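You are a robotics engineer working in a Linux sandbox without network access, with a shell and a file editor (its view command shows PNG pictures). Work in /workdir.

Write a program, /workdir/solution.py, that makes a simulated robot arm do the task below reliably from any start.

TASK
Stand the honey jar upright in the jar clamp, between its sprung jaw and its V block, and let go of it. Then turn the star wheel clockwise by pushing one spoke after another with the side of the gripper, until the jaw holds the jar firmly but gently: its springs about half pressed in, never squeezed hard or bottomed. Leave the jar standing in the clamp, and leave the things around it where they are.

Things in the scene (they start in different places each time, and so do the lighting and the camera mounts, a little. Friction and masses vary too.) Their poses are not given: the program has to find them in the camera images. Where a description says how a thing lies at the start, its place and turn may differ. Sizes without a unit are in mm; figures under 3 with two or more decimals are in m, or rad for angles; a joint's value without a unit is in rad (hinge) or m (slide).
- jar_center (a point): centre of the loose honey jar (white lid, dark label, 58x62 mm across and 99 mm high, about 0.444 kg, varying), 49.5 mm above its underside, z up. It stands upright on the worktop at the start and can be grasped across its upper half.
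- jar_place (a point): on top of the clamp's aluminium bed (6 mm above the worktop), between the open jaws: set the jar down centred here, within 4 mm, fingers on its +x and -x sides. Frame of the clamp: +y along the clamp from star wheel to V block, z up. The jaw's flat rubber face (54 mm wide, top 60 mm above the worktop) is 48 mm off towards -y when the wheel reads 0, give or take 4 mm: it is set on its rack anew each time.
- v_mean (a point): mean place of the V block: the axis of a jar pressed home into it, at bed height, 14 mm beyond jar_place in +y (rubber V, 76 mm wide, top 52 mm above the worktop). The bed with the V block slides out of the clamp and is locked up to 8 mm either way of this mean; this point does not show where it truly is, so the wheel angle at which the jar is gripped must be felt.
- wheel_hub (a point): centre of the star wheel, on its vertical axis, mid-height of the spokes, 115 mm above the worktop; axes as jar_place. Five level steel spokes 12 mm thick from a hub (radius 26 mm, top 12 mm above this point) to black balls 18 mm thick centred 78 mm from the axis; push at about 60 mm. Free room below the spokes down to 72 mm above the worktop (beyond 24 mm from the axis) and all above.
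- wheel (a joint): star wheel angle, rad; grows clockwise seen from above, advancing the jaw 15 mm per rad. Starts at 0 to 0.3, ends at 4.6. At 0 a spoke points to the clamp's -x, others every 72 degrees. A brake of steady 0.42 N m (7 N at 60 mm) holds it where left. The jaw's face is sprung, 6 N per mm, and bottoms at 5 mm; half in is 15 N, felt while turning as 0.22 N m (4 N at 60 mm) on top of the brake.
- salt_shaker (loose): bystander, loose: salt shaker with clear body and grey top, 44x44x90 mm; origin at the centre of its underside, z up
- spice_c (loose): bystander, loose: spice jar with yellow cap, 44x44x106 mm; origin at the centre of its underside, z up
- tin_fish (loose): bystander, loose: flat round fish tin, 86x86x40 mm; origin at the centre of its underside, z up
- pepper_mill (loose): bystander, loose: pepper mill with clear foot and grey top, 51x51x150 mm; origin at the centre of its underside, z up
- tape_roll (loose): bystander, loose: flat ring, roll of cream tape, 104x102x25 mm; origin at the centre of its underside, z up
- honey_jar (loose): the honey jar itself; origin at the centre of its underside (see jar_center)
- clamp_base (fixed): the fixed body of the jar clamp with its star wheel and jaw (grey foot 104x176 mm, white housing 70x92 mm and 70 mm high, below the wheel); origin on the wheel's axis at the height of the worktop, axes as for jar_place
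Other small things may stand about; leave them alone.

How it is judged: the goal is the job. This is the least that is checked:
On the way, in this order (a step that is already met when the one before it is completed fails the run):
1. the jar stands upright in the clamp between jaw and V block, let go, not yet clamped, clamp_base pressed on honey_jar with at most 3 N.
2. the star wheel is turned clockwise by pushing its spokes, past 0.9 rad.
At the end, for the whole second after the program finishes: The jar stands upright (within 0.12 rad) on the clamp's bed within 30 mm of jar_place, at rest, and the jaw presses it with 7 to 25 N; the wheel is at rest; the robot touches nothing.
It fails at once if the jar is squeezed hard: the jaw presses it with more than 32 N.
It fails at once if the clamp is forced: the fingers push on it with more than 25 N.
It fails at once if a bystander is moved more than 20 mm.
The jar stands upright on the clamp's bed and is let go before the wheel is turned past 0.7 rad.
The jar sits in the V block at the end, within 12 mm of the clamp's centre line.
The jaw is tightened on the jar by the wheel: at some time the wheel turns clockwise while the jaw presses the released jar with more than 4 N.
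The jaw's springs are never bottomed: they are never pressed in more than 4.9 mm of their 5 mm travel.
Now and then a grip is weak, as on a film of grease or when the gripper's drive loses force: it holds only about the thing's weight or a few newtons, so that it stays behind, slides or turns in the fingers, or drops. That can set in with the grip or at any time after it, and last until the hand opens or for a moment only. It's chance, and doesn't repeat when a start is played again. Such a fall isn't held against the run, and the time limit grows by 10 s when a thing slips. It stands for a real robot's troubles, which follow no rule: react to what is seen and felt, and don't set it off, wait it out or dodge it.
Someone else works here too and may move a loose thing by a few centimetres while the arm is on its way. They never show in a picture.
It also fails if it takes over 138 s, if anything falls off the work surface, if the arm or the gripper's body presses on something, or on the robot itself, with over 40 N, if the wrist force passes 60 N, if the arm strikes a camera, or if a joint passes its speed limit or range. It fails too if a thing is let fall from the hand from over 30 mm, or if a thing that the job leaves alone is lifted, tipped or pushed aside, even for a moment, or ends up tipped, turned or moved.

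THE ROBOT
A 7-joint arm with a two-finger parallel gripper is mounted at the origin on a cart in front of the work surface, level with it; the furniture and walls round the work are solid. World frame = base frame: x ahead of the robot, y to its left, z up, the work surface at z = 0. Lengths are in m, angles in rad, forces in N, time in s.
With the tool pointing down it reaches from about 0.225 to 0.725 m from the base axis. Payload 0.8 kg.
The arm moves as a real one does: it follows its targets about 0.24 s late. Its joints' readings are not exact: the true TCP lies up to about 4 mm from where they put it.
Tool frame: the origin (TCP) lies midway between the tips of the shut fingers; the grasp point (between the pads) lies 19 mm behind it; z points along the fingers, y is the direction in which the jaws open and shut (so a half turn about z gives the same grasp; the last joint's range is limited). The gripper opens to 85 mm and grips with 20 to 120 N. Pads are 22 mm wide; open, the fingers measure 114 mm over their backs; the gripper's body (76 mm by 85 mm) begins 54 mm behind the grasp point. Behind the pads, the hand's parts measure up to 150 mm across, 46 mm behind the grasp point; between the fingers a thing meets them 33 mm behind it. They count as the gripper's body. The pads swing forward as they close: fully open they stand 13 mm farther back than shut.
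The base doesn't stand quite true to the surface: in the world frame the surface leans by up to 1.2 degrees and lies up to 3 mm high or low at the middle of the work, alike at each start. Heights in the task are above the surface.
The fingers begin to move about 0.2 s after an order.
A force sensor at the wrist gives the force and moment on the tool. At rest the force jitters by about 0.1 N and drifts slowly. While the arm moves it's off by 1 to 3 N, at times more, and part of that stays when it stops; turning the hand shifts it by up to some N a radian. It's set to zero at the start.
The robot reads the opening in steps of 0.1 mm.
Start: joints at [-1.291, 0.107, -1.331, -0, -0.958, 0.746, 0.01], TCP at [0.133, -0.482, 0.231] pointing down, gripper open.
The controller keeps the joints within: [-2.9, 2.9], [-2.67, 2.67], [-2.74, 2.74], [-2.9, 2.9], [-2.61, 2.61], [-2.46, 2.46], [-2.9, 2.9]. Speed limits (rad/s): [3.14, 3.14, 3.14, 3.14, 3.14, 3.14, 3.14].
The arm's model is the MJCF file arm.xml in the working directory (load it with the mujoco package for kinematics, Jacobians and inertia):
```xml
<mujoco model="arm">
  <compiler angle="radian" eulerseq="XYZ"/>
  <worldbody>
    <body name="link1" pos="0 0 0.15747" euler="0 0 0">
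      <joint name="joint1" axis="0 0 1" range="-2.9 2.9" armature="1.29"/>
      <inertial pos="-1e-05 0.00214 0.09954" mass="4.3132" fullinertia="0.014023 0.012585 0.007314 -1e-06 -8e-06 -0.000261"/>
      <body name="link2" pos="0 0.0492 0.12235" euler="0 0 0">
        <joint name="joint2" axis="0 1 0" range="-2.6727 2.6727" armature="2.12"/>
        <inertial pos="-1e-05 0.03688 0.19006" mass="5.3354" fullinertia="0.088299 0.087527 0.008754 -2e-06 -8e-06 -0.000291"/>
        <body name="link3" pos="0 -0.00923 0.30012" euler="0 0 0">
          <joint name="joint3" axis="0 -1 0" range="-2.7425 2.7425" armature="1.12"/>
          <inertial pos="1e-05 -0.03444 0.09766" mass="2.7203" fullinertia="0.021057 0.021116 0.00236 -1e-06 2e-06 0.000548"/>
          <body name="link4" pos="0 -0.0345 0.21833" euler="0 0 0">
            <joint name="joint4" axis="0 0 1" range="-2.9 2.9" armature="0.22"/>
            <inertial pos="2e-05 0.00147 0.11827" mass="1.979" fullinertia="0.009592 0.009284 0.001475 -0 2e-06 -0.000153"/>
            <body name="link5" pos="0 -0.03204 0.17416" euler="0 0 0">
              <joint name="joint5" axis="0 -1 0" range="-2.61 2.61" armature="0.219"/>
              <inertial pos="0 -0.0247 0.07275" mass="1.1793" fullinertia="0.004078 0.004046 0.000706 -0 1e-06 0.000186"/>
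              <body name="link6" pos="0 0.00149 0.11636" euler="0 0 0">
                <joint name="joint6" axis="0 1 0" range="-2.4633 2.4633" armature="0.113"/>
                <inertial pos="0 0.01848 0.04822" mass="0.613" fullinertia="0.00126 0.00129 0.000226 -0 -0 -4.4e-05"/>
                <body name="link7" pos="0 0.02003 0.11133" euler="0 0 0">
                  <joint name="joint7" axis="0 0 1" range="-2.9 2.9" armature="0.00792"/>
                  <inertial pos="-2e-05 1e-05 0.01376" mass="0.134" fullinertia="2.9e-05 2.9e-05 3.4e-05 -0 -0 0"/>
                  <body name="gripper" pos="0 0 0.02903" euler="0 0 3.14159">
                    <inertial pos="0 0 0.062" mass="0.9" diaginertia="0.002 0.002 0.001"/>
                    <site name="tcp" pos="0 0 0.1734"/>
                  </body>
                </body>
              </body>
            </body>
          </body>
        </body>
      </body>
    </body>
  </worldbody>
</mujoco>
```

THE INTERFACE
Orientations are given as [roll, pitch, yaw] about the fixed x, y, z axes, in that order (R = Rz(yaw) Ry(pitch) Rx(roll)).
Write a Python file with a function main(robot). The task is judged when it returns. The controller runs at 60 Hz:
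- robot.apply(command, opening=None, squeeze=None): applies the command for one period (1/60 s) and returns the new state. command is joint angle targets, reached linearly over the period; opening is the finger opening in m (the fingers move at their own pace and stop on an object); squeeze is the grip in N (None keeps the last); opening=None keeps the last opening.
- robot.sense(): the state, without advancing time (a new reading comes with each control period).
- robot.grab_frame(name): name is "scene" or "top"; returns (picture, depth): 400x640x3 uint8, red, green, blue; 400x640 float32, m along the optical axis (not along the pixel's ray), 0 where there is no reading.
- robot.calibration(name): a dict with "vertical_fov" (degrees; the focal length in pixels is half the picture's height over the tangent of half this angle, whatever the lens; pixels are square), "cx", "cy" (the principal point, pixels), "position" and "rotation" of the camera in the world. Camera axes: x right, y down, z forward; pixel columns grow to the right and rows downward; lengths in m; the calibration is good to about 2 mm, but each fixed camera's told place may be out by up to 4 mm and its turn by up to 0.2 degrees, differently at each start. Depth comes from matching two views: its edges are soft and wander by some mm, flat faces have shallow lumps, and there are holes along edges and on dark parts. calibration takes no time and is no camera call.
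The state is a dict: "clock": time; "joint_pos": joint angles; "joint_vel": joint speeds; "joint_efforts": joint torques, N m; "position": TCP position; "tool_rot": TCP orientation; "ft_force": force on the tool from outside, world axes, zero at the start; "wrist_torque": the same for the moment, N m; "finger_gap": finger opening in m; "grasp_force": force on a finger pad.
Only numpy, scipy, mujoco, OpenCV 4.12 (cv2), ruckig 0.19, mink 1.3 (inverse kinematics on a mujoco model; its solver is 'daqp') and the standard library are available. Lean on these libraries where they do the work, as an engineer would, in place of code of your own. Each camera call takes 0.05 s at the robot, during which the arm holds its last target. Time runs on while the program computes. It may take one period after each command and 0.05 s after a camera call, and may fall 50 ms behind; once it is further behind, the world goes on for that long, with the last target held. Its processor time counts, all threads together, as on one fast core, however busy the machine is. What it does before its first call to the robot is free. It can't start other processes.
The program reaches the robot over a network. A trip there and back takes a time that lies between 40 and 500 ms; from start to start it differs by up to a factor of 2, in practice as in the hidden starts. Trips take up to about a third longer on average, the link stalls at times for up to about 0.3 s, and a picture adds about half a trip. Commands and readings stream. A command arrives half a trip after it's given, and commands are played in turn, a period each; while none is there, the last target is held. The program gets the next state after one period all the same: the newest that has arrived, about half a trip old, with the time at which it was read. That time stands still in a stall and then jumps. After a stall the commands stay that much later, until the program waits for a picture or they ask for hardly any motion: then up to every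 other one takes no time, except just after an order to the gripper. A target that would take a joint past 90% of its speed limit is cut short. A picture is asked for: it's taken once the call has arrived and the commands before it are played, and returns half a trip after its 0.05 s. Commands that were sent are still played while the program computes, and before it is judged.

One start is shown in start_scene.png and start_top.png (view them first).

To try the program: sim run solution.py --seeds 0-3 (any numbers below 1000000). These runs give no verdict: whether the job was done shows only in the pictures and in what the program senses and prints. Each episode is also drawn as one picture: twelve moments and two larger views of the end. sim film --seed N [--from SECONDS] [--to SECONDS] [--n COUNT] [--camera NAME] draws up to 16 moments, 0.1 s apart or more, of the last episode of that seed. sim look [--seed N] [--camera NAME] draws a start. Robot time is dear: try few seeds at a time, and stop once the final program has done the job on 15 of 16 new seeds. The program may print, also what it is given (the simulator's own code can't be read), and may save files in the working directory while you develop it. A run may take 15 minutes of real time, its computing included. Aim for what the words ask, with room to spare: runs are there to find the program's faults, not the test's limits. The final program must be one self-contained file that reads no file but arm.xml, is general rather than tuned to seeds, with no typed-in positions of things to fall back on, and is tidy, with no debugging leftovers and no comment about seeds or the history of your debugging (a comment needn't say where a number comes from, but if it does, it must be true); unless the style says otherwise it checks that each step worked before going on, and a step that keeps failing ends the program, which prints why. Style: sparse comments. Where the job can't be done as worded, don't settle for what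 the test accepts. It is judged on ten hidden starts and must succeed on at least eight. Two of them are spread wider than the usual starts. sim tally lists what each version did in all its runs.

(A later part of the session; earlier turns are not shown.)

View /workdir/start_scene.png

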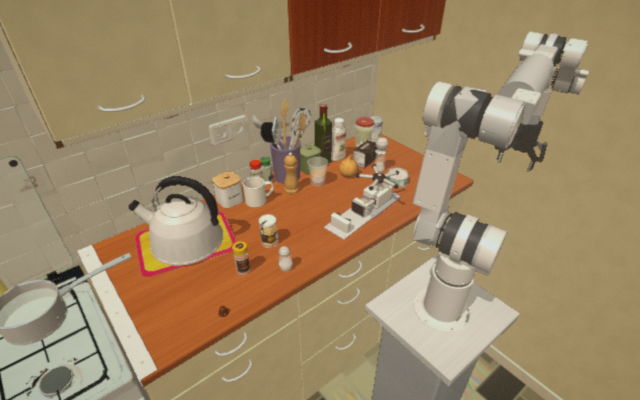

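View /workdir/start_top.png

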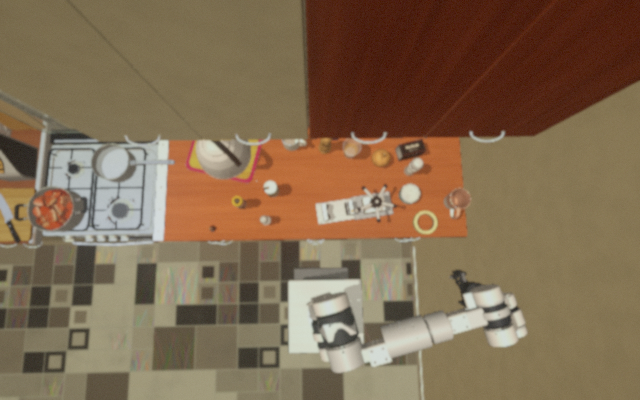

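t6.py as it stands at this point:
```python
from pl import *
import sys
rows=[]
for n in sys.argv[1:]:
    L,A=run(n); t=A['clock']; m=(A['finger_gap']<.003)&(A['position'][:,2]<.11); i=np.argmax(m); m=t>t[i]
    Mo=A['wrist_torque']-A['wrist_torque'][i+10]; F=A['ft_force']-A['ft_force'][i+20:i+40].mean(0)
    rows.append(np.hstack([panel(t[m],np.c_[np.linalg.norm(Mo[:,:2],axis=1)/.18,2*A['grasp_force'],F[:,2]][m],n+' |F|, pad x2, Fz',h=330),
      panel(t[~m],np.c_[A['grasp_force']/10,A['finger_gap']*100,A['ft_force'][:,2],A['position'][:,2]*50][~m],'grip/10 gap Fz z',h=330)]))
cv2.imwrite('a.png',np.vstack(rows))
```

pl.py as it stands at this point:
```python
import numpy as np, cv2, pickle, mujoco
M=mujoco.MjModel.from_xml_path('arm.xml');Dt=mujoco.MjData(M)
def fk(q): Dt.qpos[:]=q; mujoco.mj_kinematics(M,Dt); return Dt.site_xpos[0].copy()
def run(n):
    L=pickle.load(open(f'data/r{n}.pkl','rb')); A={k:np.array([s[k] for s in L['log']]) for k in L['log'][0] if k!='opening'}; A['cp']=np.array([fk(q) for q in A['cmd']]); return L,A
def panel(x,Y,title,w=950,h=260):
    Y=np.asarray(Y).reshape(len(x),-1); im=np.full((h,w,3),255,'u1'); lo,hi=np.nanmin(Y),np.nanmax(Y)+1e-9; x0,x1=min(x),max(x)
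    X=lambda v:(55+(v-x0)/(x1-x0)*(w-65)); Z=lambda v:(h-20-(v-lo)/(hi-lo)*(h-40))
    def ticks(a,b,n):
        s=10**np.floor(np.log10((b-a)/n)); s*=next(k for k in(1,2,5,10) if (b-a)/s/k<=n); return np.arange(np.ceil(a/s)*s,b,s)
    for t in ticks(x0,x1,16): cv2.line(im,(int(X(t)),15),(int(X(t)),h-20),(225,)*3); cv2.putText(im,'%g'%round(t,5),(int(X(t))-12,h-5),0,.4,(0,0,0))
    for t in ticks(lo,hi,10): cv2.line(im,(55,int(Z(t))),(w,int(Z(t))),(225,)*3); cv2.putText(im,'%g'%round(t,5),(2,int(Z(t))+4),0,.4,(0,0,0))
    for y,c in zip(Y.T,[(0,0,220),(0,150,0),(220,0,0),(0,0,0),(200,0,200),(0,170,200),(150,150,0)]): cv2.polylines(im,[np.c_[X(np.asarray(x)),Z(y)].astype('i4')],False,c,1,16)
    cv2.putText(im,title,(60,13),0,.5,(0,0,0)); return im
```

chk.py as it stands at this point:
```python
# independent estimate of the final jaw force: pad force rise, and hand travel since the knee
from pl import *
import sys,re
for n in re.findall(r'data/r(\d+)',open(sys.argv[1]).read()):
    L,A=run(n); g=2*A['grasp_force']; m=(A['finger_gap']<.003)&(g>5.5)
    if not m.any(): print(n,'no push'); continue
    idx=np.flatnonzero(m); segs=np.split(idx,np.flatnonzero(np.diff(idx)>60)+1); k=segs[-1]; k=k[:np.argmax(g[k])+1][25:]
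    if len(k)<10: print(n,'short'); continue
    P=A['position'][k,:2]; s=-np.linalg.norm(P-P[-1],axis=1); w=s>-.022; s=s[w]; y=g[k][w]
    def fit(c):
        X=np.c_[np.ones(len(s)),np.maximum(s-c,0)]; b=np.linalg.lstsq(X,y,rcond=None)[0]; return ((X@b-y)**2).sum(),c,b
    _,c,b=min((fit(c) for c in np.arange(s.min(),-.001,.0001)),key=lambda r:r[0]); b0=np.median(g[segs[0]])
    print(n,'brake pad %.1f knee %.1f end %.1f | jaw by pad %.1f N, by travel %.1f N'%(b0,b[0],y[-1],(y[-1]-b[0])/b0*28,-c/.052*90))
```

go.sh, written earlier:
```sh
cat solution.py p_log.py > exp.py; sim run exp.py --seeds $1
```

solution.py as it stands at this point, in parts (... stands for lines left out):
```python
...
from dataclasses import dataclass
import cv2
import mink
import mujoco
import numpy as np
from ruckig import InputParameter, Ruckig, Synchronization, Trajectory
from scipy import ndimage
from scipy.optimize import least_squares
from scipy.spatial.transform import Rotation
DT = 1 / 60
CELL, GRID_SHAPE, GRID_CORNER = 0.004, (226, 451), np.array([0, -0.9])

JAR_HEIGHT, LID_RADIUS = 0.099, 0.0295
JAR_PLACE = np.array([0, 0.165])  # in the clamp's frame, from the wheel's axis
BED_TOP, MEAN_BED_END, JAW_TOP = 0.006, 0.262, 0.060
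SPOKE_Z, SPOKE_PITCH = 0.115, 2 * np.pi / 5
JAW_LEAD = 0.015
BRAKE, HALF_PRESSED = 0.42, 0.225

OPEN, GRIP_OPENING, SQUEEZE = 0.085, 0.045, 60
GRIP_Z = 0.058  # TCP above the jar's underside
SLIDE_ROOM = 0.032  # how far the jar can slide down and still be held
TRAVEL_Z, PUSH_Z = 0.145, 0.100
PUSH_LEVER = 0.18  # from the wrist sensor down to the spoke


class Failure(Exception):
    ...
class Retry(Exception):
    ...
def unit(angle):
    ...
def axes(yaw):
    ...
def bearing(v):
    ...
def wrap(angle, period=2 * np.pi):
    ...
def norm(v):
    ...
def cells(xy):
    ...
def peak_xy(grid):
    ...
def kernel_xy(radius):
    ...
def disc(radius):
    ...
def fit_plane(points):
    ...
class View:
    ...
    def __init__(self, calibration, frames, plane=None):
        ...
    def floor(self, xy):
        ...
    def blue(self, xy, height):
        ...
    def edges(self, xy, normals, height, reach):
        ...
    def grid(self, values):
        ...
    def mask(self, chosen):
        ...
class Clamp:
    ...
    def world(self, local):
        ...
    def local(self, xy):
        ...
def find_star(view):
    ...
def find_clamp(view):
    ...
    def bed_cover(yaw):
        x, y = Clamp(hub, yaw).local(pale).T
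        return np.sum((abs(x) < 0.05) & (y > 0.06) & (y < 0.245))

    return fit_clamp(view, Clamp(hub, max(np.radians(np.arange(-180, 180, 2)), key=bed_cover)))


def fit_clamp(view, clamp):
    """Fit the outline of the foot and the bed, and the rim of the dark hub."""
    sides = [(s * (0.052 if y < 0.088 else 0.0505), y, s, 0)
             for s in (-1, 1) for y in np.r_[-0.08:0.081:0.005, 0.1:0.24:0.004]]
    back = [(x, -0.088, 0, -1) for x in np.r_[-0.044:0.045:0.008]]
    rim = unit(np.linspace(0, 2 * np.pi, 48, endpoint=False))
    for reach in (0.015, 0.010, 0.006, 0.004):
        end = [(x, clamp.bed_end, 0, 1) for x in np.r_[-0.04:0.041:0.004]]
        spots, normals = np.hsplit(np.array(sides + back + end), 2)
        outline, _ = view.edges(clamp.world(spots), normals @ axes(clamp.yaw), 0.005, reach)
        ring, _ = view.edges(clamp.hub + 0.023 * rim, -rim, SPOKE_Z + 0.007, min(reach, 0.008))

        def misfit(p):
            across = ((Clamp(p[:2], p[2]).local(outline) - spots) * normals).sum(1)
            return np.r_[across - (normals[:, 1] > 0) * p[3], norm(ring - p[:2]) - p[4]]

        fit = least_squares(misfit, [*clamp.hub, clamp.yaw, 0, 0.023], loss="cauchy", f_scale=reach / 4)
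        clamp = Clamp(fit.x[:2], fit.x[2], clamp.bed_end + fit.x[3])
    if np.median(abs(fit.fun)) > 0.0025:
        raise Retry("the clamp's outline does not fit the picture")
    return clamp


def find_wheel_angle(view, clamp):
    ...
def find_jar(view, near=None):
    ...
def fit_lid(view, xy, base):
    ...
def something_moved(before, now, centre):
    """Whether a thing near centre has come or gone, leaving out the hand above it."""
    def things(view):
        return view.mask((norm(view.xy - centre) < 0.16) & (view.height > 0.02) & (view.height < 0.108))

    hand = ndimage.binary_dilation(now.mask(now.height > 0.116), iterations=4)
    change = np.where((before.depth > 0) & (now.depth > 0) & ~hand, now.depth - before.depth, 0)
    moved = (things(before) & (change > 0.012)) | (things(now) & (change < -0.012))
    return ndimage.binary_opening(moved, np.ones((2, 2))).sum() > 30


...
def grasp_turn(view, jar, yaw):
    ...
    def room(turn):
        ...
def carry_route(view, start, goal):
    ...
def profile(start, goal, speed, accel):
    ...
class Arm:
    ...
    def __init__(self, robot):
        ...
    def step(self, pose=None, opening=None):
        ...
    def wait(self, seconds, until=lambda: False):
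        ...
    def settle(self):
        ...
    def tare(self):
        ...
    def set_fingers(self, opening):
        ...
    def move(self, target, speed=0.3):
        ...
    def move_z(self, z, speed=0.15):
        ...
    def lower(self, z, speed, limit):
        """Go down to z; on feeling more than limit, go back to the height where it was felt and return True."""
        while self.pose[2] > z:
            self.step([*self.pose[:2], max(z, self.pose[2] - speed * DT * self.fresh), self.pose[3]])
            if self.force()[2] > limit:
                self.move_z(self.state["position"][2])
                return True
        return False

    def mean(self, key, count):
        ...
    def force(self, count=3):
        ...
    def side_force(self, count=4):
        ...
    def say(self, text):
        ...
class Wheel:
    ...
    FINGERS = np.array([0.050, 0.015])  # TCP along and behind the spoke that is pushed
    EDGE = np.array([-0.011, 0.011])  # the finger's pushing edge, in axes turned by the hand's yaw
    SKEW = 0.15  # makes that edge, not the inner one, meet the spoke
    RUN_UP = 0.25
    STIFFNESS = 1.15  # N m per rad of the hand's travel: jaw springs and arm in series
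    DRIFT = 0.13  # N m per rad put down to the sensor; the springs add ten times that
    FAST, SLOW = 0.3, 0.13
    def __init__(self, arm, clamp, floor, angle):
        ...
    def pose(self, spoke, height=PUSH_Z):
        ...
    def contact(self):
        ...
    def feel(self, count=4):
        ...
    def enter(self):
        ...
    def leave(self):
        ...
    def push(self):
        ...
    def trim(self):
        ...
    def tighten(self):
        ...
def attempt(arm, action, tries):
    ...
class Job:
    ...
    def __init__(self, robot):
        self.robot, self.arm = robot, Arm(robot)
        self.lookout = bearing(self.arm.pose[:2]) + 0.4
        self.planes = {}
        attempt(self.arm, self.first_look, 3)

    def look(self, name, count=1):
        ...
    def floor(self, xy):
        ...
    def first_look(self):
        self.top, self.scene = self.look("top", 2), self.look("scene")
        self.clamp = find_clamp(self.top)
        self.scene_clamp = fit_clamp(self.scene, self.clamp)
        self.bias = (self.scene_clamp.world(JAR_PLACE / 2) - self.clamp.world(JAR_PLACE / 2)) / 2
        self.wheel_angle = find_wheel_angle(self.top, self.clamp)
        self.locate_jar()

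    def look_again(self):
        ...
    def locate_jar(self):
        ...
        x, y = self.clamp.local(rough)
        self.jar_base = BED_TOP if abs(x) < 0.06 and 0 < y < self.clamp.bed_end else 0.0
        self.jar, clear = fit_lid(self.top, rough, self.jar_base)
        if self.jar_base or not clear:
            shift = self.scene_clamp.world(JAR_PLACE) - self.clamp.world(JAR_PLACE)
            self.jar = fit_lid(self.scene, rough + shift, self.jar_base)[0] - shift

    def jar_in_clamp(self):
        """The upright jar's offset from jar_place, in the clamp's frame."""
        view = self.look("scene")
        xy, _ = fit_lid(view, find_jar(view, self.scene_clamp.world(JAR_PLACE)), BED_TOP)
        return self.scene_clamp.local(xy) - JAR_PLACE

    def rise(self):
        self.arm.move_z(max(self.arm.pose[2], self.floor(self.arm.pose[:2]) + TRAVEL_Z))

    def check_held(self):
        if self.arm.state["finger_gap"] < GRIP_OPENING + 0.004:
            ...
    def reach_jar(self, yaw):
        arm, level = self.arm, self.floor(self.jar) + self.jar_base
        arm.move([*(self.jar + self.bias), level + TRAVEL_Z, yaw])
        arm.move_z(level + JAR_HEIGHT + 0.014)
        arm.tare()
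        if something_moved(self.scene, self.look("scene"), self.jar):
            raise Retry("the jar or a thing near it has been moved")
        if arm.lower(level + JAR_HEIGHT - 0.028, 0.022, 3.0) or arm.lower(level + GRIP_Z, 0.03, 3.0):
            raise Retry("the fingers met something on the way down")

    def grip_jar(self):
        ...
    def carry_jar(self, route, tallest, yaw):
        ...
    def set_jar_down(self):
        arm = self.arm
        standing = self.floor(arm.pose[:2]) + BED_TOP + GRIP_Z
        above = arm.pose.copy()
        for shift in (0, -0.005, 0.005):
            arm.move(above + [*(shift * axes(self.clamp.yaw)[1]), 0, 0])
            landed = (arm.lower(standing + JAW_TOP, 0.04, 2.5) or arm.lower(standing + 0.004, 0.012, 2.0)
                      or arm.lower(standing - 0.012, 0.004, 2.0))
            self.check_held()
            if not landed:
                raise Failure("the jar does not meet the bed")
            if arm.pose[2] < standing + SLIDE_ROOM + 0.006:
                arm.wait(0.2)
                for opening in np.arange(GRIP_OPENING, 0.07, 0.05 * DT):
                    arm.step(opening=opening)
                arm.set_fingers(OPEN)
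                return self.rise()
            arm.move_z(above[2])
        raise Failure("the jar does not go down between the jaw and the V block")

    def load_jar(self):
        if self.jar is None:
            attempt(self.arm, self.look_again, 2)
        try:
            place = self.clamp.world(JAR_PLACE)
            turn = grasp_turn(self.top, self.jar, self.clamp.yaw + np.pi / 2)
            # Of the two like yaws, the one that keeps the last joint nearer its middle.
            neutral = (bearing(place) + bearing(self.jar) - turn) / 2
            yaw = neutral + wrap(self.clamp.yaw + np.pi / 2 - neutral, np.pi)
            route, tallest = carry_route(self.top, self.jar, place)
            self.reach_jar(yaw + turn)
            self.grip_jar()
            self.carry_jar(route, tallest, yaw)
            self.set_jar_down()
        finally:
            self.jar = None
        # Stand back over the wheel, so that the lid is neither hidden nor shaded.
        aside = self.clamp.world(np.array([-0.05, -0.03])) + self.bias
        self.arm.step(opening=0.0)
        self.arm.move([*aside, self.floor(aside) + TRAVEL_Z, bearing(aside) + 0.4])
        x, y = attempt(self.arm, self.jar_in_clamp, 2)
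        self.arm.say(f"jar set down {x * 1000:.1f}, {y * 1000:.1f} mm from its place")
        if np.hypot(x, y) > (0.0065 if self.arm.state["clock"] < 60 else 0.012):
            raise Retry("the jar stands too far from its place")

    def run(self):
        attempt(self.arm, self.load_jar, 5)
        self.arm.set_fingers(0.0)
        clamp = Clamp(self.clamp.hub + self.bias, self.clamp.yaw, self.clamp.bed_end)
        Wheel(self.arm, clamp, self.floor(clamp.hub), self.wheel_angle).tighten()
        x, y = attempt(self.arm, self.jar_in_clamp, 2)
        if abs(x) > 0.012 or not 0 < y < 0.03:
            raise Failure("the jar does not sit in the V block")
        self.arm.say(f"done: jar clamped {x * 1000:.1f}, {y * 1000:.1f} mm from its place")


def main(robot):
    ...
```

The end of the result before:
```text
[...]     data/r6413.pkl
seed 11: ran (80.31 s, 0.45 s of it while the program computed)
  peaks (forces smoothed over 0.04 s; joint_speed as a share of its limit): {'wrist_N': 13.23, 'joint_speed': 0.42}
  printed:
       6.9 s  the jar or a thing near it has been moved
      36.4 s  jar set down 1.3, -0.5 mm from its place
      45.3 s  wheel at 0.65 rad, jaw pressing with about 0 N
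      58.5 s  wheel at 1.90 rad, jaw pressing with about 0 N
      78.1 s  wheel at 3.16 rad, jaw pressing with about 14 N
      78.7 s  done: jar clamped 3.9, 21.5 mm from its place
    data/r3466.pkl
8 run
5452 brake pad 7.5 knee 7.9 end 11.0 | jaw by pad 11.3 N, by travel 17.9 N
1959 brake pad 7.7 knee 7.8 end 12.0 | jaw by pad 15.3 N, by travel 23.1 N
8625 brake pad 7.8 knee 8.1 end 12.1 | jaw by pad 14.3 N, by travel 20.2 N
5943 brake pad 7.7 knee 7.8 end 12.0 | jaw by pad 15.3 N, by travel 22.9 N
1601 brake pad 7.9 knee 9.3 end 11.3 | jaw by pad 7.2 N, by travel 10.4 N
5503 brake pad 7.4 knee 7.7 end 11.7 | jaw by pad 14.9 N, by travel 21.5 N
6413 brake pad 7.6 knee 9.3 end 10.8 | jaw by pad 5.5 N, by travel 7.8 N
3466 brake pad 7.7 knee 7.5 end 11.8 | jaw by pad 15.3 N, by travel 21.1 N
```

```bash
cd /workdir; python t6.py 6413 1959 1601 3466; cat > t7.py <<'E'
from pl import *
import solution as S
from scipy import ndimage
import glob,sys
ims=[]
for n in sys.argv[1:]:
    L,A=run(n); b=S.View(L['cal']['scene'],[L['frames'][2][2]]); now=S.View(L['cal']['scene'],[L['frames'][3][2]],b.plane); c=A['cp'][L['frames'][3][1]-1]
    th=lambda v:v.mask((S.norm(v.xy-c[:2])<.16)&(v.height>.02)&(v.height<.108))
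    hand=ndimage.binary_dilation(now.mask(now.height>.116),iterations=4); ch=np.where((b.depth>0)&(now.depth>0)&~hand,now.depth-b.depth,0)
    o=lambda m:ndimage.binary_opening(m,np.ones((2,2))); g,cm=o(th(b)&(ch>.012)),o(th(now)&(ch<-.012))
    gf=2*A['grasp_force']; i=np.argmax((A['finger_gap']<.003)&(gf>.3)); j=i+np.argmax(gf[i:]>7)
    print(n,g.sum(),cm.sum(),'flex mm',np.linalg.norm(A['position'][i]-A['position'][j])*1e3)
    l=(c-b.origin)@b.rot; u,v=(l[:2]/l[2]*b.focal+b.centre).astype(int); im=now.rgb[...,::-1].astype('u1').copy(); im[g]=(255,0,0); im[cm]=(0,255,0); ims.append(cv2.resize(im[v-35:v+55,u-50:u+50],None,fx=4,fy=4,interpolation=0))
cv2.imwrite('b.png',np.vstack([np.hstack(ims[i:i+4]) for i in range(0,len(ims),4)]))
E
python t7.py 3466 5503 1601 6413 5452 1959 8625 5943 4899 7532 1449 6499
python - <<'E'
from pl import *
L,A=run(6413)
for i in np.flatnonzero((A['clock']>11.2)&(A['clock']<13.5))[::4]: print(i,A['clock'][i],L['log'][i]['opening'],A['finger_gap'][i].round(4),A['grasp_force'][i].round(1),A['ft_force'][i].round(1),A['position'][i,2].round(4))
E
```

View /workdir/a.png

View /workdir/b.png

```text
3466 24 18 flex mm 1.0471320007916893
5503 179 223 flex mm 1.24851946669965
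1601 172 184 flex mm 1.0226023824478947
6413 0 0 flex mm 1.2648993030644289
5452 0 12 flex mm 1.1530527196140559
1959 6 14 flex mm 1.102580880451523
8625 0 16 flex mm 1.3102461672776742
5943 4 0 flex mm 1.0415826391523948
4899 4 4 flex mm 1.0830768801397515
7532 0 11 flex mm 1.0284674776852605
1449 298 29 flex mm 1.2592489062307732
6499 66 386 flex mm 1.0997206239649748
570 11.2167 None 0.0568 7.6 [ 4.3 -1.6 -0.1] 0.0594
574 11.2833 None 0.0568 7.6 [ 4.7 -1.7 -0.2] 0.0593
578 11.35 None 0.0568 7.5 [ 3.5 -2.2 -1.5] 0.0603
582 11.4083 None 0.0568 7.2 [ 3.  -1.6 -1.5] 0.0644
586 11.4833 None 0.0568 6.4 [ 3.6 -2.2 -1.2] 0.0732
590 11.55 None 0.0568 5.7 [ 3.5 -0.6 -0.5] 0.0817
594 11.6167 None 0.0567 5.1 [ 3.9 -2.6 -0.5] 0.0897
598 11.6833 None 0.0537 0.0 [ 4.1 -3.  -1.3] 0.0975
602 11.75 None 0.0454 0.0 [ 3.3 -1.  -0.4] 0.1058
606 11.8167 None 0.045 0.0 [ 4.3 -1.2 -0.8] 0.1138
610 11.875 None 0.045 0.0 [ 3.8 -2.3  0.3] 0.1207
614 11.95 None 0.045 0.0 [ 4.4 -2.3  0. ] 0.1296
618 12.0167 None 0.045 0.0 [ 4.  -1.9 -0.5] 0.1373
622 12.0833 None 0.045 0.0 [ 4.4 -0.8  0.1] 0.1438
626 12.1417 None 0.045 0.0 [ 4.4 -2.1  0.1] 0.1478
630 12.2083 None 0.045 0.0 [ 4.3 -2.7  0.1] 0.1502
634 12.275 None 0.045 0.0 [ 3.9 -2.6 -0.5] 0.1513
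638 12.35 0.085 0.045 0.0 [ 4.4 -2.1 -0.5] 0.1521
642 12.4167 None 0.045 0.0 [ 4.1 -2.3  0.1] 0.1526
646 12.4833 None 0.045 0.0 [ 3.9 -2.  -0.2] 0.1529
650 12.5417 None 0.045 0.0 [ 3.7 -2.  -0.3] 0.1531
654 12.6167 None 0.045 0.0 [ 3.9 -2.  -0.3] 0.1533
658 12.675 None 0.045 0.0 [ 4.1 -1.9 -0.3] 0.1534
662 12.7417 None 0.045 0.0 [ 4.  -1.8 -0.1] 0.1535
666 12.8167 None 0.0509 0.0 [ 4.2 -1.7 -0.5] 0.1539
670 12.875 None 0.0594 0.0 [ 4.4 -1.6 -0.4] 0.155
674 12.95 None 0.0701 0.0 [ 5.1 -1.3  0.5] 0.1561
678 13.0083 None 0.078 0.0 [ 4.9 -0.4 -1. ] 0.156
682 13.0833 None 0.0848 0.0 [ 4.  -0.6 -0.5] 0.1567
686 13.1417 None 0.085 0.0 [ 3.8 -0.2 -2. ] 0.1582
690 13.2167 None 0.085 0.0 [ 4.2 -0.3 -0.6] 0.1606
694 13.275 None 0.085 0.0 [ 4.3 -1.6 -0.6] 0.1627
698 13.3417 None 0.085 0.0 [ 4.7 -1.3 -1.1] 0.1654
702 13.4167 None 0.085 0.0 [ 3.6 -2.6  0.9] 0.1685
706 13.4833 None 0.085 0.0 [ 4.1 -2.2 -0.5] 0.1712
```

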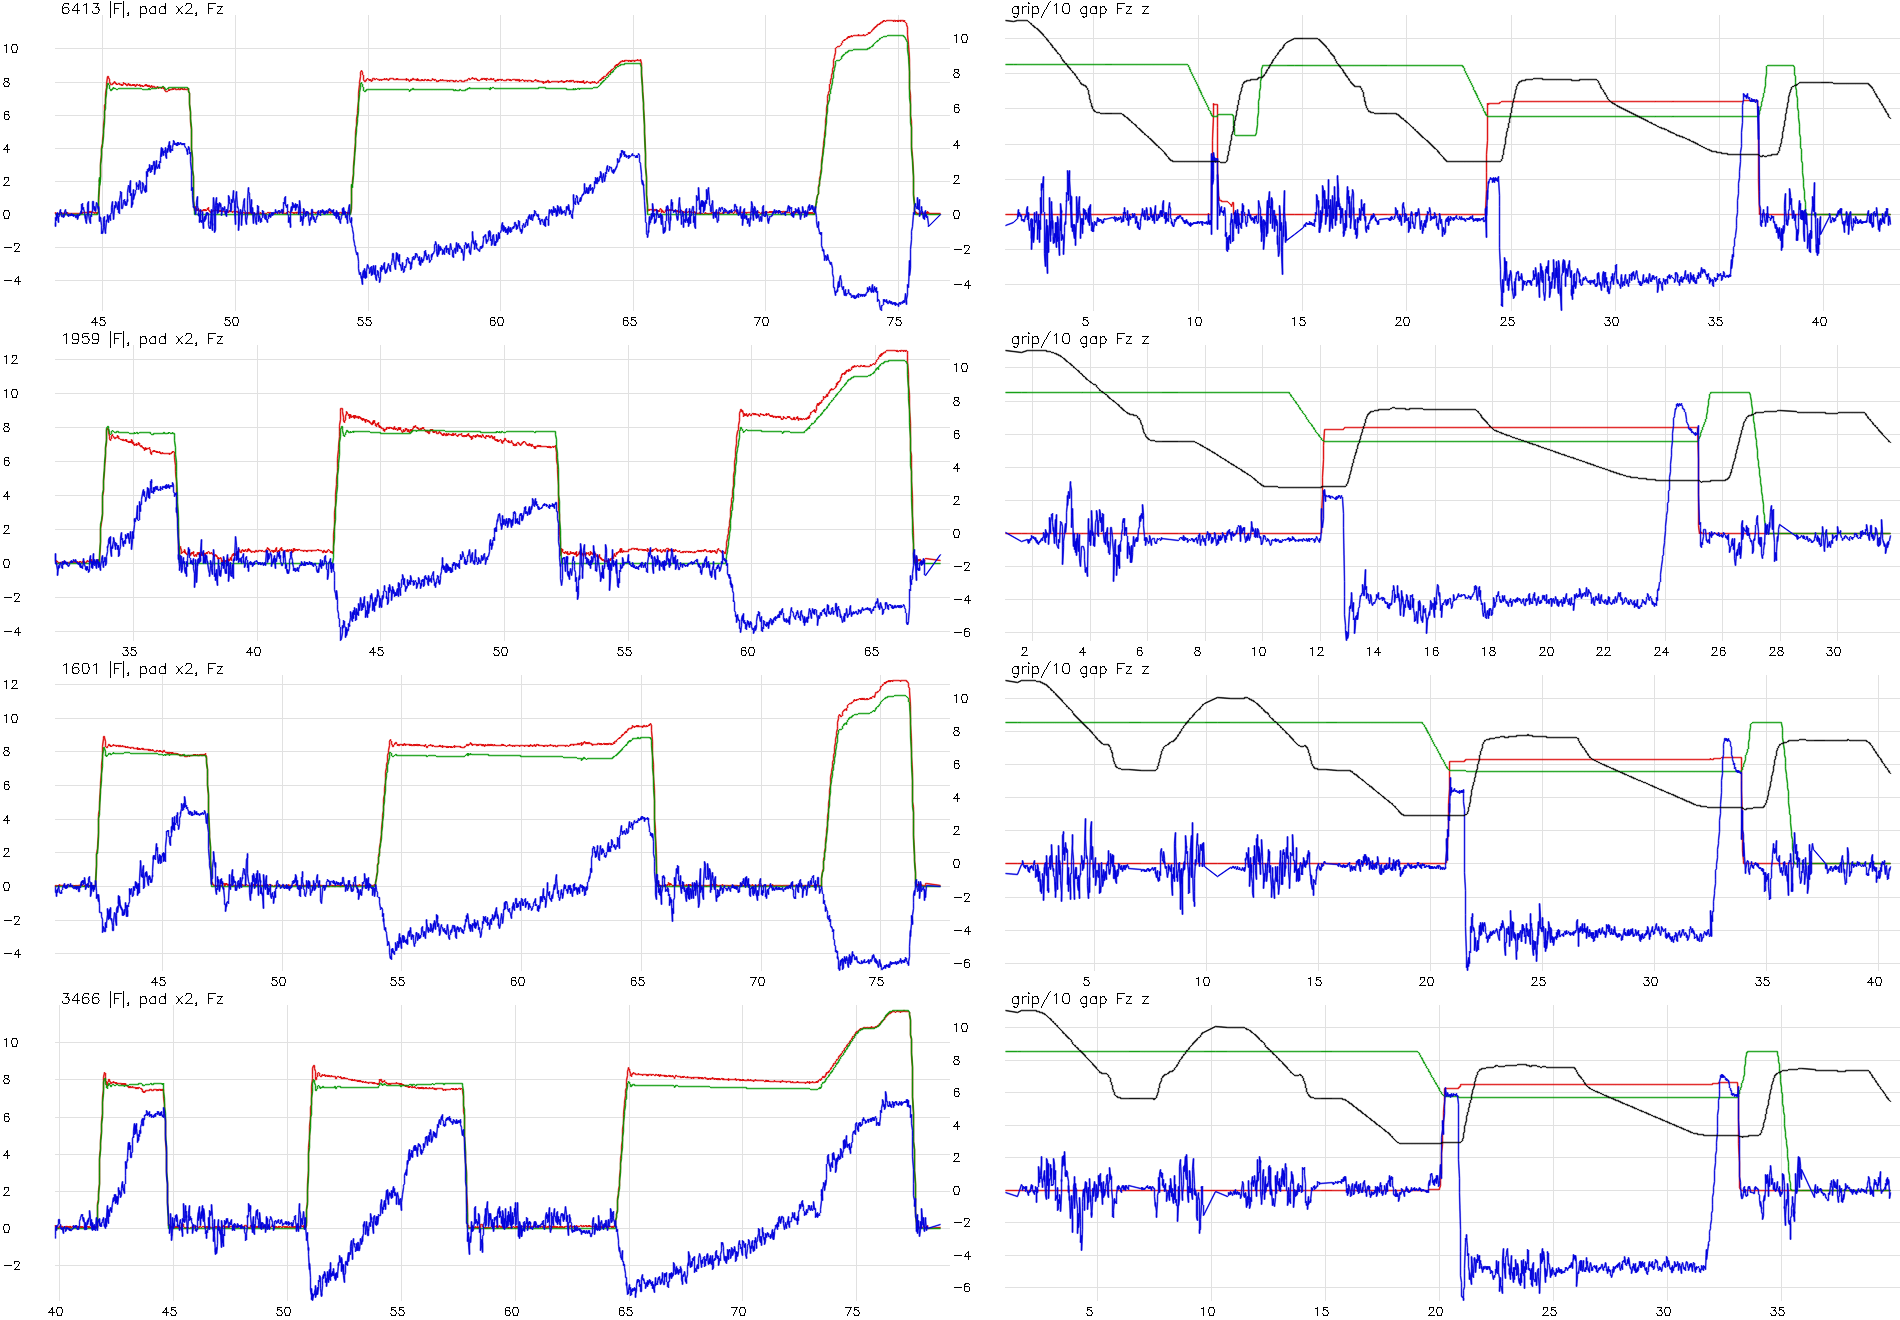

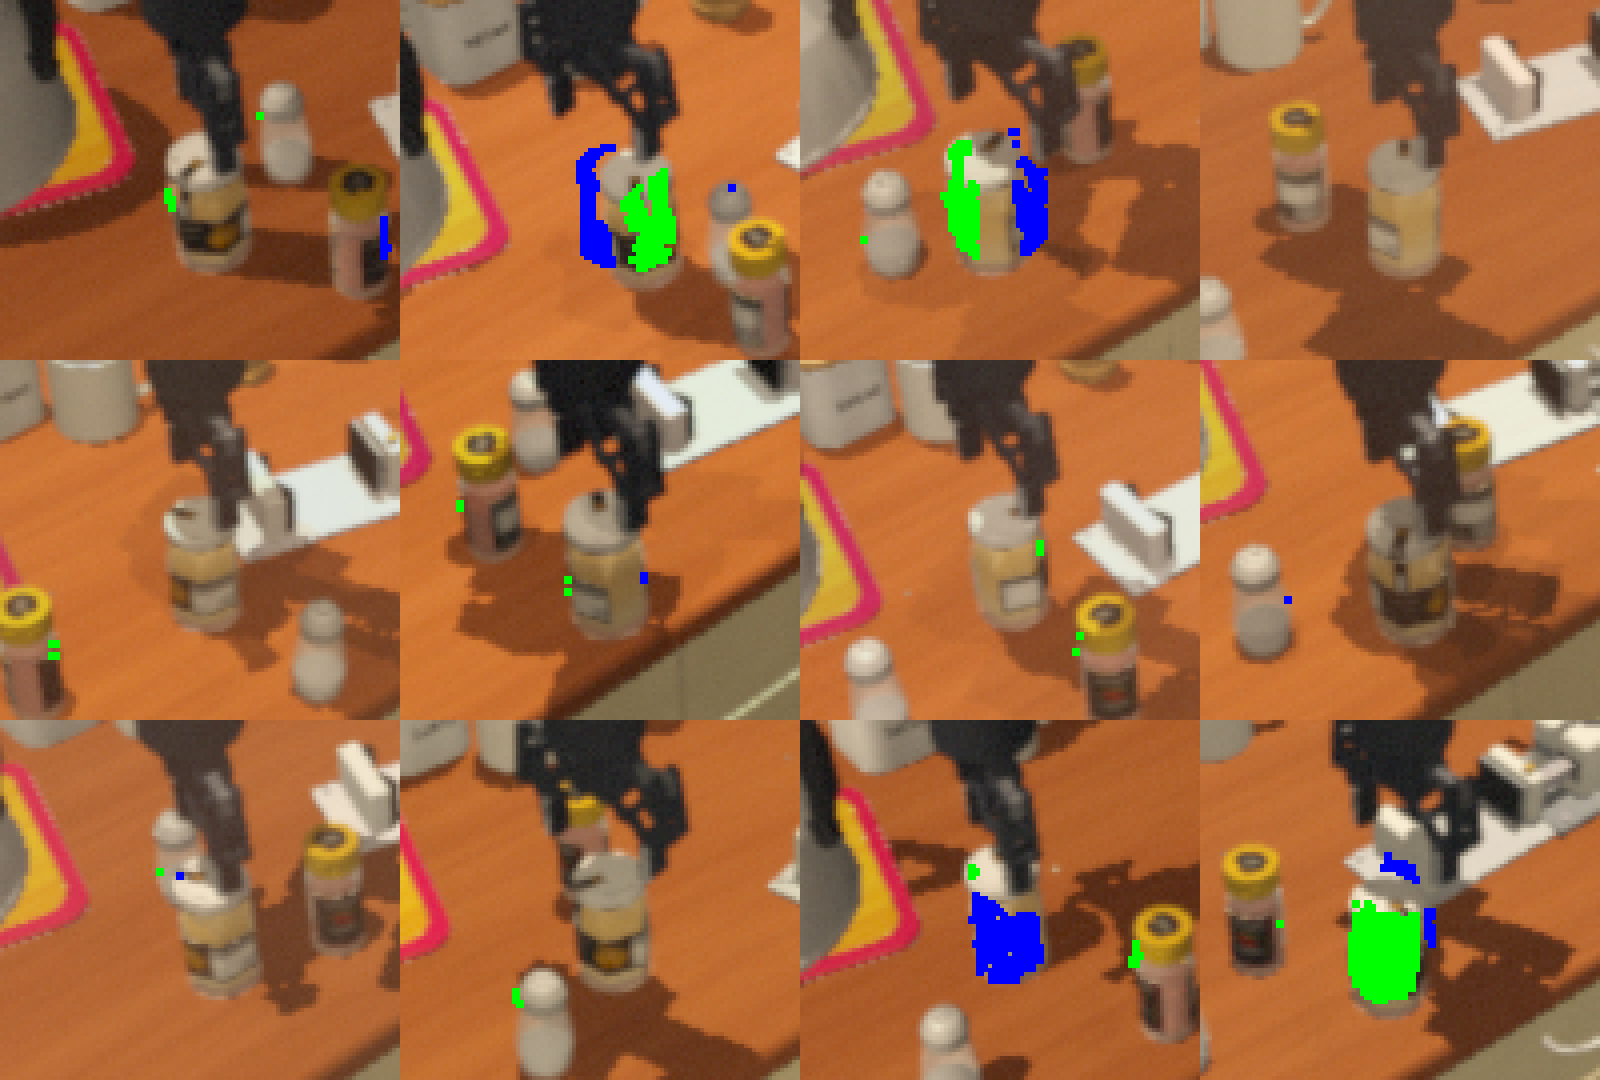

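```bash
cd /workdir; python - <<'E'
s=open('solution.py').read()
def rep(a,b):
    global s
    assert s.count(a)==1,a
    s=s.replace(a,b)
rep(".sum() > 30",".sum() > 80")
rep('''        """Go down to z; on feeling more than limit, go back to the height where it was felt and return True."""''','''        """Go down to z; on a lasting force above limit, go back to where it was felt and return True."""''')
rep('''                self.move_z(self.state["position"][2])
                return True
''','''                felt = len(self.readings)
                self.move_z(self.state["position"][2])
                self.wait(1.0, lambda: len(self.readings) >= felt + 16)
                if np.median([s["ft_force"][2] for s in self.readings[felt:felt + 16]]) > self.zero_force[2] + limit:
                    return True
''')
rep('''def fit_clamp(view, clamp):''','''def fit_clamp(view, clamp, bed_known=False):''')
rep('''            return np.r_[across - (normals[:, 1] > 0) * p[3], norm(ring - p[:2]) - p[4]]''','''            slide = 0 if bed_known else p[3]
            return np.r_[across - (normals[:, 1] > 0) * slide, norm(ring - p[:2]) - p[4], p[3] - slide]''')
rep('''        self.scene_clamp = fit_clamp(self.scene, self.clamp)
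''','''        try:
            self.scene_clamp = fit_clamp(self.scene, self.clamp, bed_known=True)
        except Retry:
            self.scene_clamp = self.clamp
''')
rep('''    def jar_in_clamp(self):
        """The upright jar's offset from jar_place, in the clamp's frame."""
        view = self.look("scene")
        xy, _ = fit_lid(view, find_jar(view, self.scene_clamp.world(JAR_PLACE)), BED_TOP)
        return self.scene_clamp.local(xy) - JAR_PLACE
''','''    def jar_offset(self):
        """The upright jar's offset from jar_place, in the clamp's frame."""
        view = self.look("scene")
        try:
            xy, _ = fit_lid(view, find_jar(view, self.scene_clamp.world(JAR_PLACE)), BED_TOP)
            return self.scene_clamp.local(xy) - JAR_PLACE
        except Retry:
            attempt(self.arm, self.look_again, 2)
            return self.clamp.local(self.jar) - JAR_PLACE
''')
rep("0.028, 0.022, 3.0)","0.028, 0.016, 3.0)")
rep("                arm.wait(0.2)\n","")
a=s.index("    def load_jar"); b=s.index("    def run(self)")
s=s[:a]+'''    def load_jar(self):
        place = self.clamp.world(JAR_PLACE)
        if self.tried:
            attempt(self.arm, self.look_again, 2)
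            if norm(self.jar - place) < PLACE_TOLERANCE:
                return self.arm.say("the jar already stands in its place")
        self.tried = True
        turn = grasp_turn(self.top, self.jar, self.clamp.yaw + np.pi / 2)
        # Of the two like yaws, the one that keeps the last joint nearer its middle.
        neutral = (bearing(place) + bearing(self.jar) - turn) / 2
        yaw = neutral + wrap(self.clamp.yaw + np.pi / 2 - neutral, np.pi)
        route, tallest = carry_route(self.top, self.jar, place)
        self.reach_jar(yaw + turn)
        self.grip_jar()
        self.carry_jar(route, tallest, yaw)
        self.set_jar_down()
        self.check_placed()

    def check_placed(self):
        # Stand back over the wheel, so that the lid is neither hidden nor shaded.
        aside = self.clamp.world(np.array([-0.05, -0.03])) + self.bias
        self.arm.step(opening=0.0)
        self.arm.move([*aside, self.floor(aside) + TRAVEL_Z, bearing(aside) + 0.4])
        x, y = self.jar_offset()
        self.arm.say(f"jar set down {x * 1000:.1f}, {y * 1000:.1f} mm from its place")
        time_to_spare = self.arm.state["clock"] < 55
        if np.hypot(x, y) > (PLACE_TOLERANCE + SIGHT_ERROR if time_to_spare else CENTRE_LINE_TOLERANCE):
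            raise Retry("the jar stands too far from its place")

'''+s[b:]
rep("attempt(self.arm, self.jar_in_clamp, 2)","self.jar_offset()")
rep("abs(x) > 0.012 or","abs(x) > CENTRE_LINE_TOLERANCE or")
rep("        self.planes = {}\n","        self.planes = {}\n        self.tried = False\n")
rep("BRAKE, HALF_PRESSED = 0.42, 0.225\n","BRAKE, HALF_PRESSED = 0.42, 0.225\nPLACE_TOLERANCE, CENTRE_LINE_TOLERANCE, SIGHT_ERROR = 0.004, 0.012, 0.002\n")
open('solution.py','w').write(s)
E
cat > t8.py <<'E'
from pl import run
from solution import *
import sys
np.set_printoptions(precision=1,suppress=True)
for n in sys.argv[1:]:
    L,A=run(n); F=L['frames']; T=View(L['cal']['top'],[f[2] for f in F[:2]]); S=View(L['cal']['scene'],[F[2][2]]); c=find_clamp(T); cs=fit_clamp(S,c,True)
    o=[]
    for f in F[-2:]:
        V=View(L['cal']['scene'],[f[2]],S.plane); xy,ok=fit_lid(V,find_jar(V,cs.world(JAR_PLACE)),BED_TOP); o+=[(cs.local(xy)-JAR_PLACE)*1e3,ok]
    j=find_jar(T); print(n,c.hub*1e3,'yaw %.0f end %.1f'%(np.degrees(c.yaw),c.bed_end*1e3),(cs.hub-c.hub)*1e3,*o,'home-dv %.1f'%(o[2][1]-c.bed_end*1e3+262),j*1e3,round(grasp_turn(T,fit_lid(T,j,0)[0],c.yaw+np.pi/2),2))
E
python t8.py 3466 5503 1601 6413 5452 1959 8625 5943 4899 7532 1449 6499
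sh go.sh 100-107 | grep -v drawn | tee o.txt; python chk.py o.txt
```

```text
3466 [ 411.5 -117. ] yaw -16 end 265.0 [1.7 0.9] [ 1.4 -0.2] True [ 4.  21.8] True home-dv 18.8 [464. 320.] 0.0
5503 [ 527.9 -165.1] yaw 9 end 264.7 [-6.1  1.3] [-0.9  0.2] True [ 1.2 20.9] True home-dv 18.2 [516. 268.] 0.0
1601 [ 453.9 -110.4] yaw 10 end 256.8 [ 9.  -1.7] [-0.5  0.1] True [-2.  11.5] True home-dv 16.8 [432. 344.] 0.0
6413 [ 515.7 -200.9] yaw -12 end 252.7 [ 1.3 -2.4] [2.  1.1] True [ 2. 11.] True home-dv 20.3 [452. 200.] 0.0
5452 [491.7 -99.1] yaw -15 end 256.5 [ 6.8 -0.7] [0.5 1.8] True [-0.3 14.6] True home-dv 20.1 [488. 212.] 0.0
1959 [472.5 -56.5] yaw -8 end 257.8 [ 6.5 -1.1] [1.1 1.6] True [ 0.9 16.1] True home-dv 20.4 [368. 308.] 0.0
8625 [486.6 -96. ] yaw -5 end 260.6 [2.3 2.6] [1.  0.2] True [ 4.1 15.9] True home-dv 17.3 [516. 244.] 0.0
5943 [508.7 -29.5] yaw -10 end 265.3 [-1.4 -3.4] [2.3 2. ] True [ 4.2 21.6] True home-dv 18.3 [396. 312.] 0.0
4899 [ 464.1 -132. ] yaw -17 end 266.4 [-8.8 -1.8] [-0.2  0.2] True [-3.7 21.9] True home-dv 17.5 [460. 288.] 0.0
7532 [ 488.5 -163.7] yaw 15 end 257.4 [ 7.3 -5. ] [-0.9 -2.5] True [-1.1 11.4] True home-dv 16.0 [468. 248.] 0.0
1449 [ 489.7 -245.9] yaw -14 end 262.3 [-1.5  1.9] [ 1.2 -5.1] True [-2.1 16.8] True home-dv 16.5 [504. 292.] 0.0
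6499 [ 511.9 -112.5] yaw 3 end 256.6 [5.9 1.6] [-0.1 -0.4] True [-0.5 12.6] True home-dv 17.9 [408. 184.] 0.0
seed 100: ran (72.78 s, 0.44 s of it while the program computed)
  peaks (forces smoothed over 0.04 s; joint_speed as a share of its limit): {'wrist_N': 12.05, 'joint_speed': 0.42}
  printed:
      30.6 s  jar set down 0.6, 0.7 mm from its place
      39.0 s  wheel at 0.61 rad, jaw pressing with about 0 N
      53.2 s  wheel at 1.82 rad, jaw pressing with about 0 N
      70.6 s  wheel at 2.80 rad, jaw pressing with about 14 N
      71.1 s  done: jar clamped 1.8, 18.3 mm from its place
    data/r6329.pkl
seed 101: ran (72.29 s, 0.39 s of it while the program computed)
  peaks (forces smoothed over 0.04 s; joint_speed as a share of its limit): {'wrist_N': 13.47, 'joint_speed': 0.41}
  printed:
      32.3 s  jar set down 1.0, 0.4 mm from its place
      42.9 s  wheel at 1.25 rad, jaw pressing with about 0 N
      58.8 s  wheel at 2.50 rad, jaw pressing with about 0 N
      70.1 s  wheel at 2.70 rad, jaw pressing with about 14 N
      70.7 s  done: jar clamped 2.9, 18.9 mm from its place
    data/r2581.pkl
seed 102: ran (79.34 s, 0.42 s of it while the program computed)
  peaks (forces smoothed over 0.04 s; joint_speed as a share of its limit): {'wrist_N': 12.36, 'joint_speed': 0.41}; upsets: ['honey_jar was moved 26 mm at 4.9 s']
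  printed:
       7.3 s  the jar or a thing near it has been moved
      37.6 s  jar set down 1.1, 0.2 mm from its place
      46.8 s  wheel at 0.64 rad, jaw pressing with about 0 N
      62.1 s  wheel at 1.90 rad, jaw pressing with about 0 N
      77.0 s  wheel at 2.53 rad, jaw pressing with about 14 N
      77.7 s  done: jar clamped -0.1, 13.9 mm from its place
    data/r4213.pkl
seed 103: ran (70.13 s, 0.37 s of it while the program computed)
  peaks (forces smoothed over 0.04 s; joint_speed as a share of its limit): {'wrist_N': 14.76, 'joint_speed': 0.43}; upsets: ['honey_jar was moved 18 mm at 4.8 s']
  printed:
       7.1 s  the jar or a thing near it has been moved
      40.5 s  jar set down -1.3, 1.6 mm from its place
      52.6 s  wheel at 1.25 rad, jaw pressing with about 0 N
      68.0 s  wheel at 1.86 rad, jaw pressing with about 15 N
      68.5 s  done: jar clamped -1.2, 8.8 mm from its place
    data/r5660.pkl
seed 104: ran (66.45 s, 0.32 s of it while the program computed)
  peaks (forces smoothed over 0.04 s; joint_speed as a share of its limit): {'wrist_N': 11.52, 'joint_speed': 0.41}
  printed:
      27.2 s  jar set down 2.7, 1.5 mm from its place
      35.8 s  wheel at 0.60 rad, jaw pressing with about 0 N
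      49.2 s  wheel at 1.84 rad, jaw pressing with about 0 N
      64.4 s  wheel at 2.55 rad, jaw pressing with about 14 N
      64.9 s  done: jar clamped 5.6, 19.0 mm from its place
    data/r9407.pkl
seed 105: ran (65.8 s, 0.33 s of it while the program computed)
  peaks (forces smoothed over 0.04 s; joint_speed as a share of its limit): {'wrist_N': 14.38, 'joint_speed': 0.42}; upsets: ['honey_jar was moved 29 mm at 4.4 s']
  printed:
       6.6 s  the jar or a thing near it has been moved
      35.6 s  jar set down -0.7, 1.1 mm from its place
      45.7 s  wheel at 1.05 rad, jaw pressing with about 0 N
      63.6 s  wheel at 1.96 rad, jaw pressing with about 15 N
      64.2 s  done: jar clamped 0.2, 10.8 mm from its place
    data/r8413.pkl
seed 106: ran (56.35 s, 0.41 s of it while the program computed)
  peaks (forces smoothed over 0.04 s; joint_speed as a share of its limit): {'wrist_N': 12.18, 'joint_speed': 0.41}
  printed:
      27.7 s  jar set down -2.0, -2.9 mm from its place
      37.9 s  wheel at 1.00 rad, jaw pressing with about 0 N
      54.3 s  wheel at 1.74 rad, jaw pressing with about 15 N
      54.8 s  done: jar clamped 1.1, 7.5 mm from its place
    data/r8295.pkl
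seed 107: ran (71.68 s, 0.35 s of it while the program computed)
  peaks (forces smoothed over 0.04 s; joint_speed as a share of its limit): {'wrist_N': 12.32, 'joint_speed': 0.41}
  printed:
      13.3 s  the jar is not in the fingers
      41.6 s  jar set down 1.6, -0.7 mm from its place
      53.3 s  wheel at 1.14 rad, jaw pressing with about 0 N
      69.7 s  wheel at 1.98 rad, jaw pressing with about 14 N
      70.1 s  done: jar clamped 2.3, 7.3 mm from its place
    data/r1885.pkl
8 run
6329 brake pad 8.0 knee 7.4 end 11.1 | jaw by pad 12.9 N, by travel 22.7 N
2581 brake pad 7.3 knee 8.1 end 11.5 | jaw by pad 13.2 N, by travel 18.5 N
4213 brake pad 7.5 knee 7.8 end 11.7 | jaw by pad 14.5 N, by travel 21.2 N
5660 brake pad 7.0 knee 7.6 end 11.7 | jaw by pad 16.1 N, by travel 21.5 N
9407 brake pad 7.9 knee 7.7 end 11.6 | jaw by pad 13.8 N, by travel 20.9 N
8413 brake pad 7.2 knee 7.4 end 11.6 | jaw by pad 16.4 N, by travel 22.1 N
8295 brake pad 7.4 knee 7.5 end 11.8 | jaw by pad 16.1 N, by travel 24.6 N
1885 brake pad 7.7 knee 7.9 end 11.9 | jaw by pad 14.4 N, by travel 20.5 N
```

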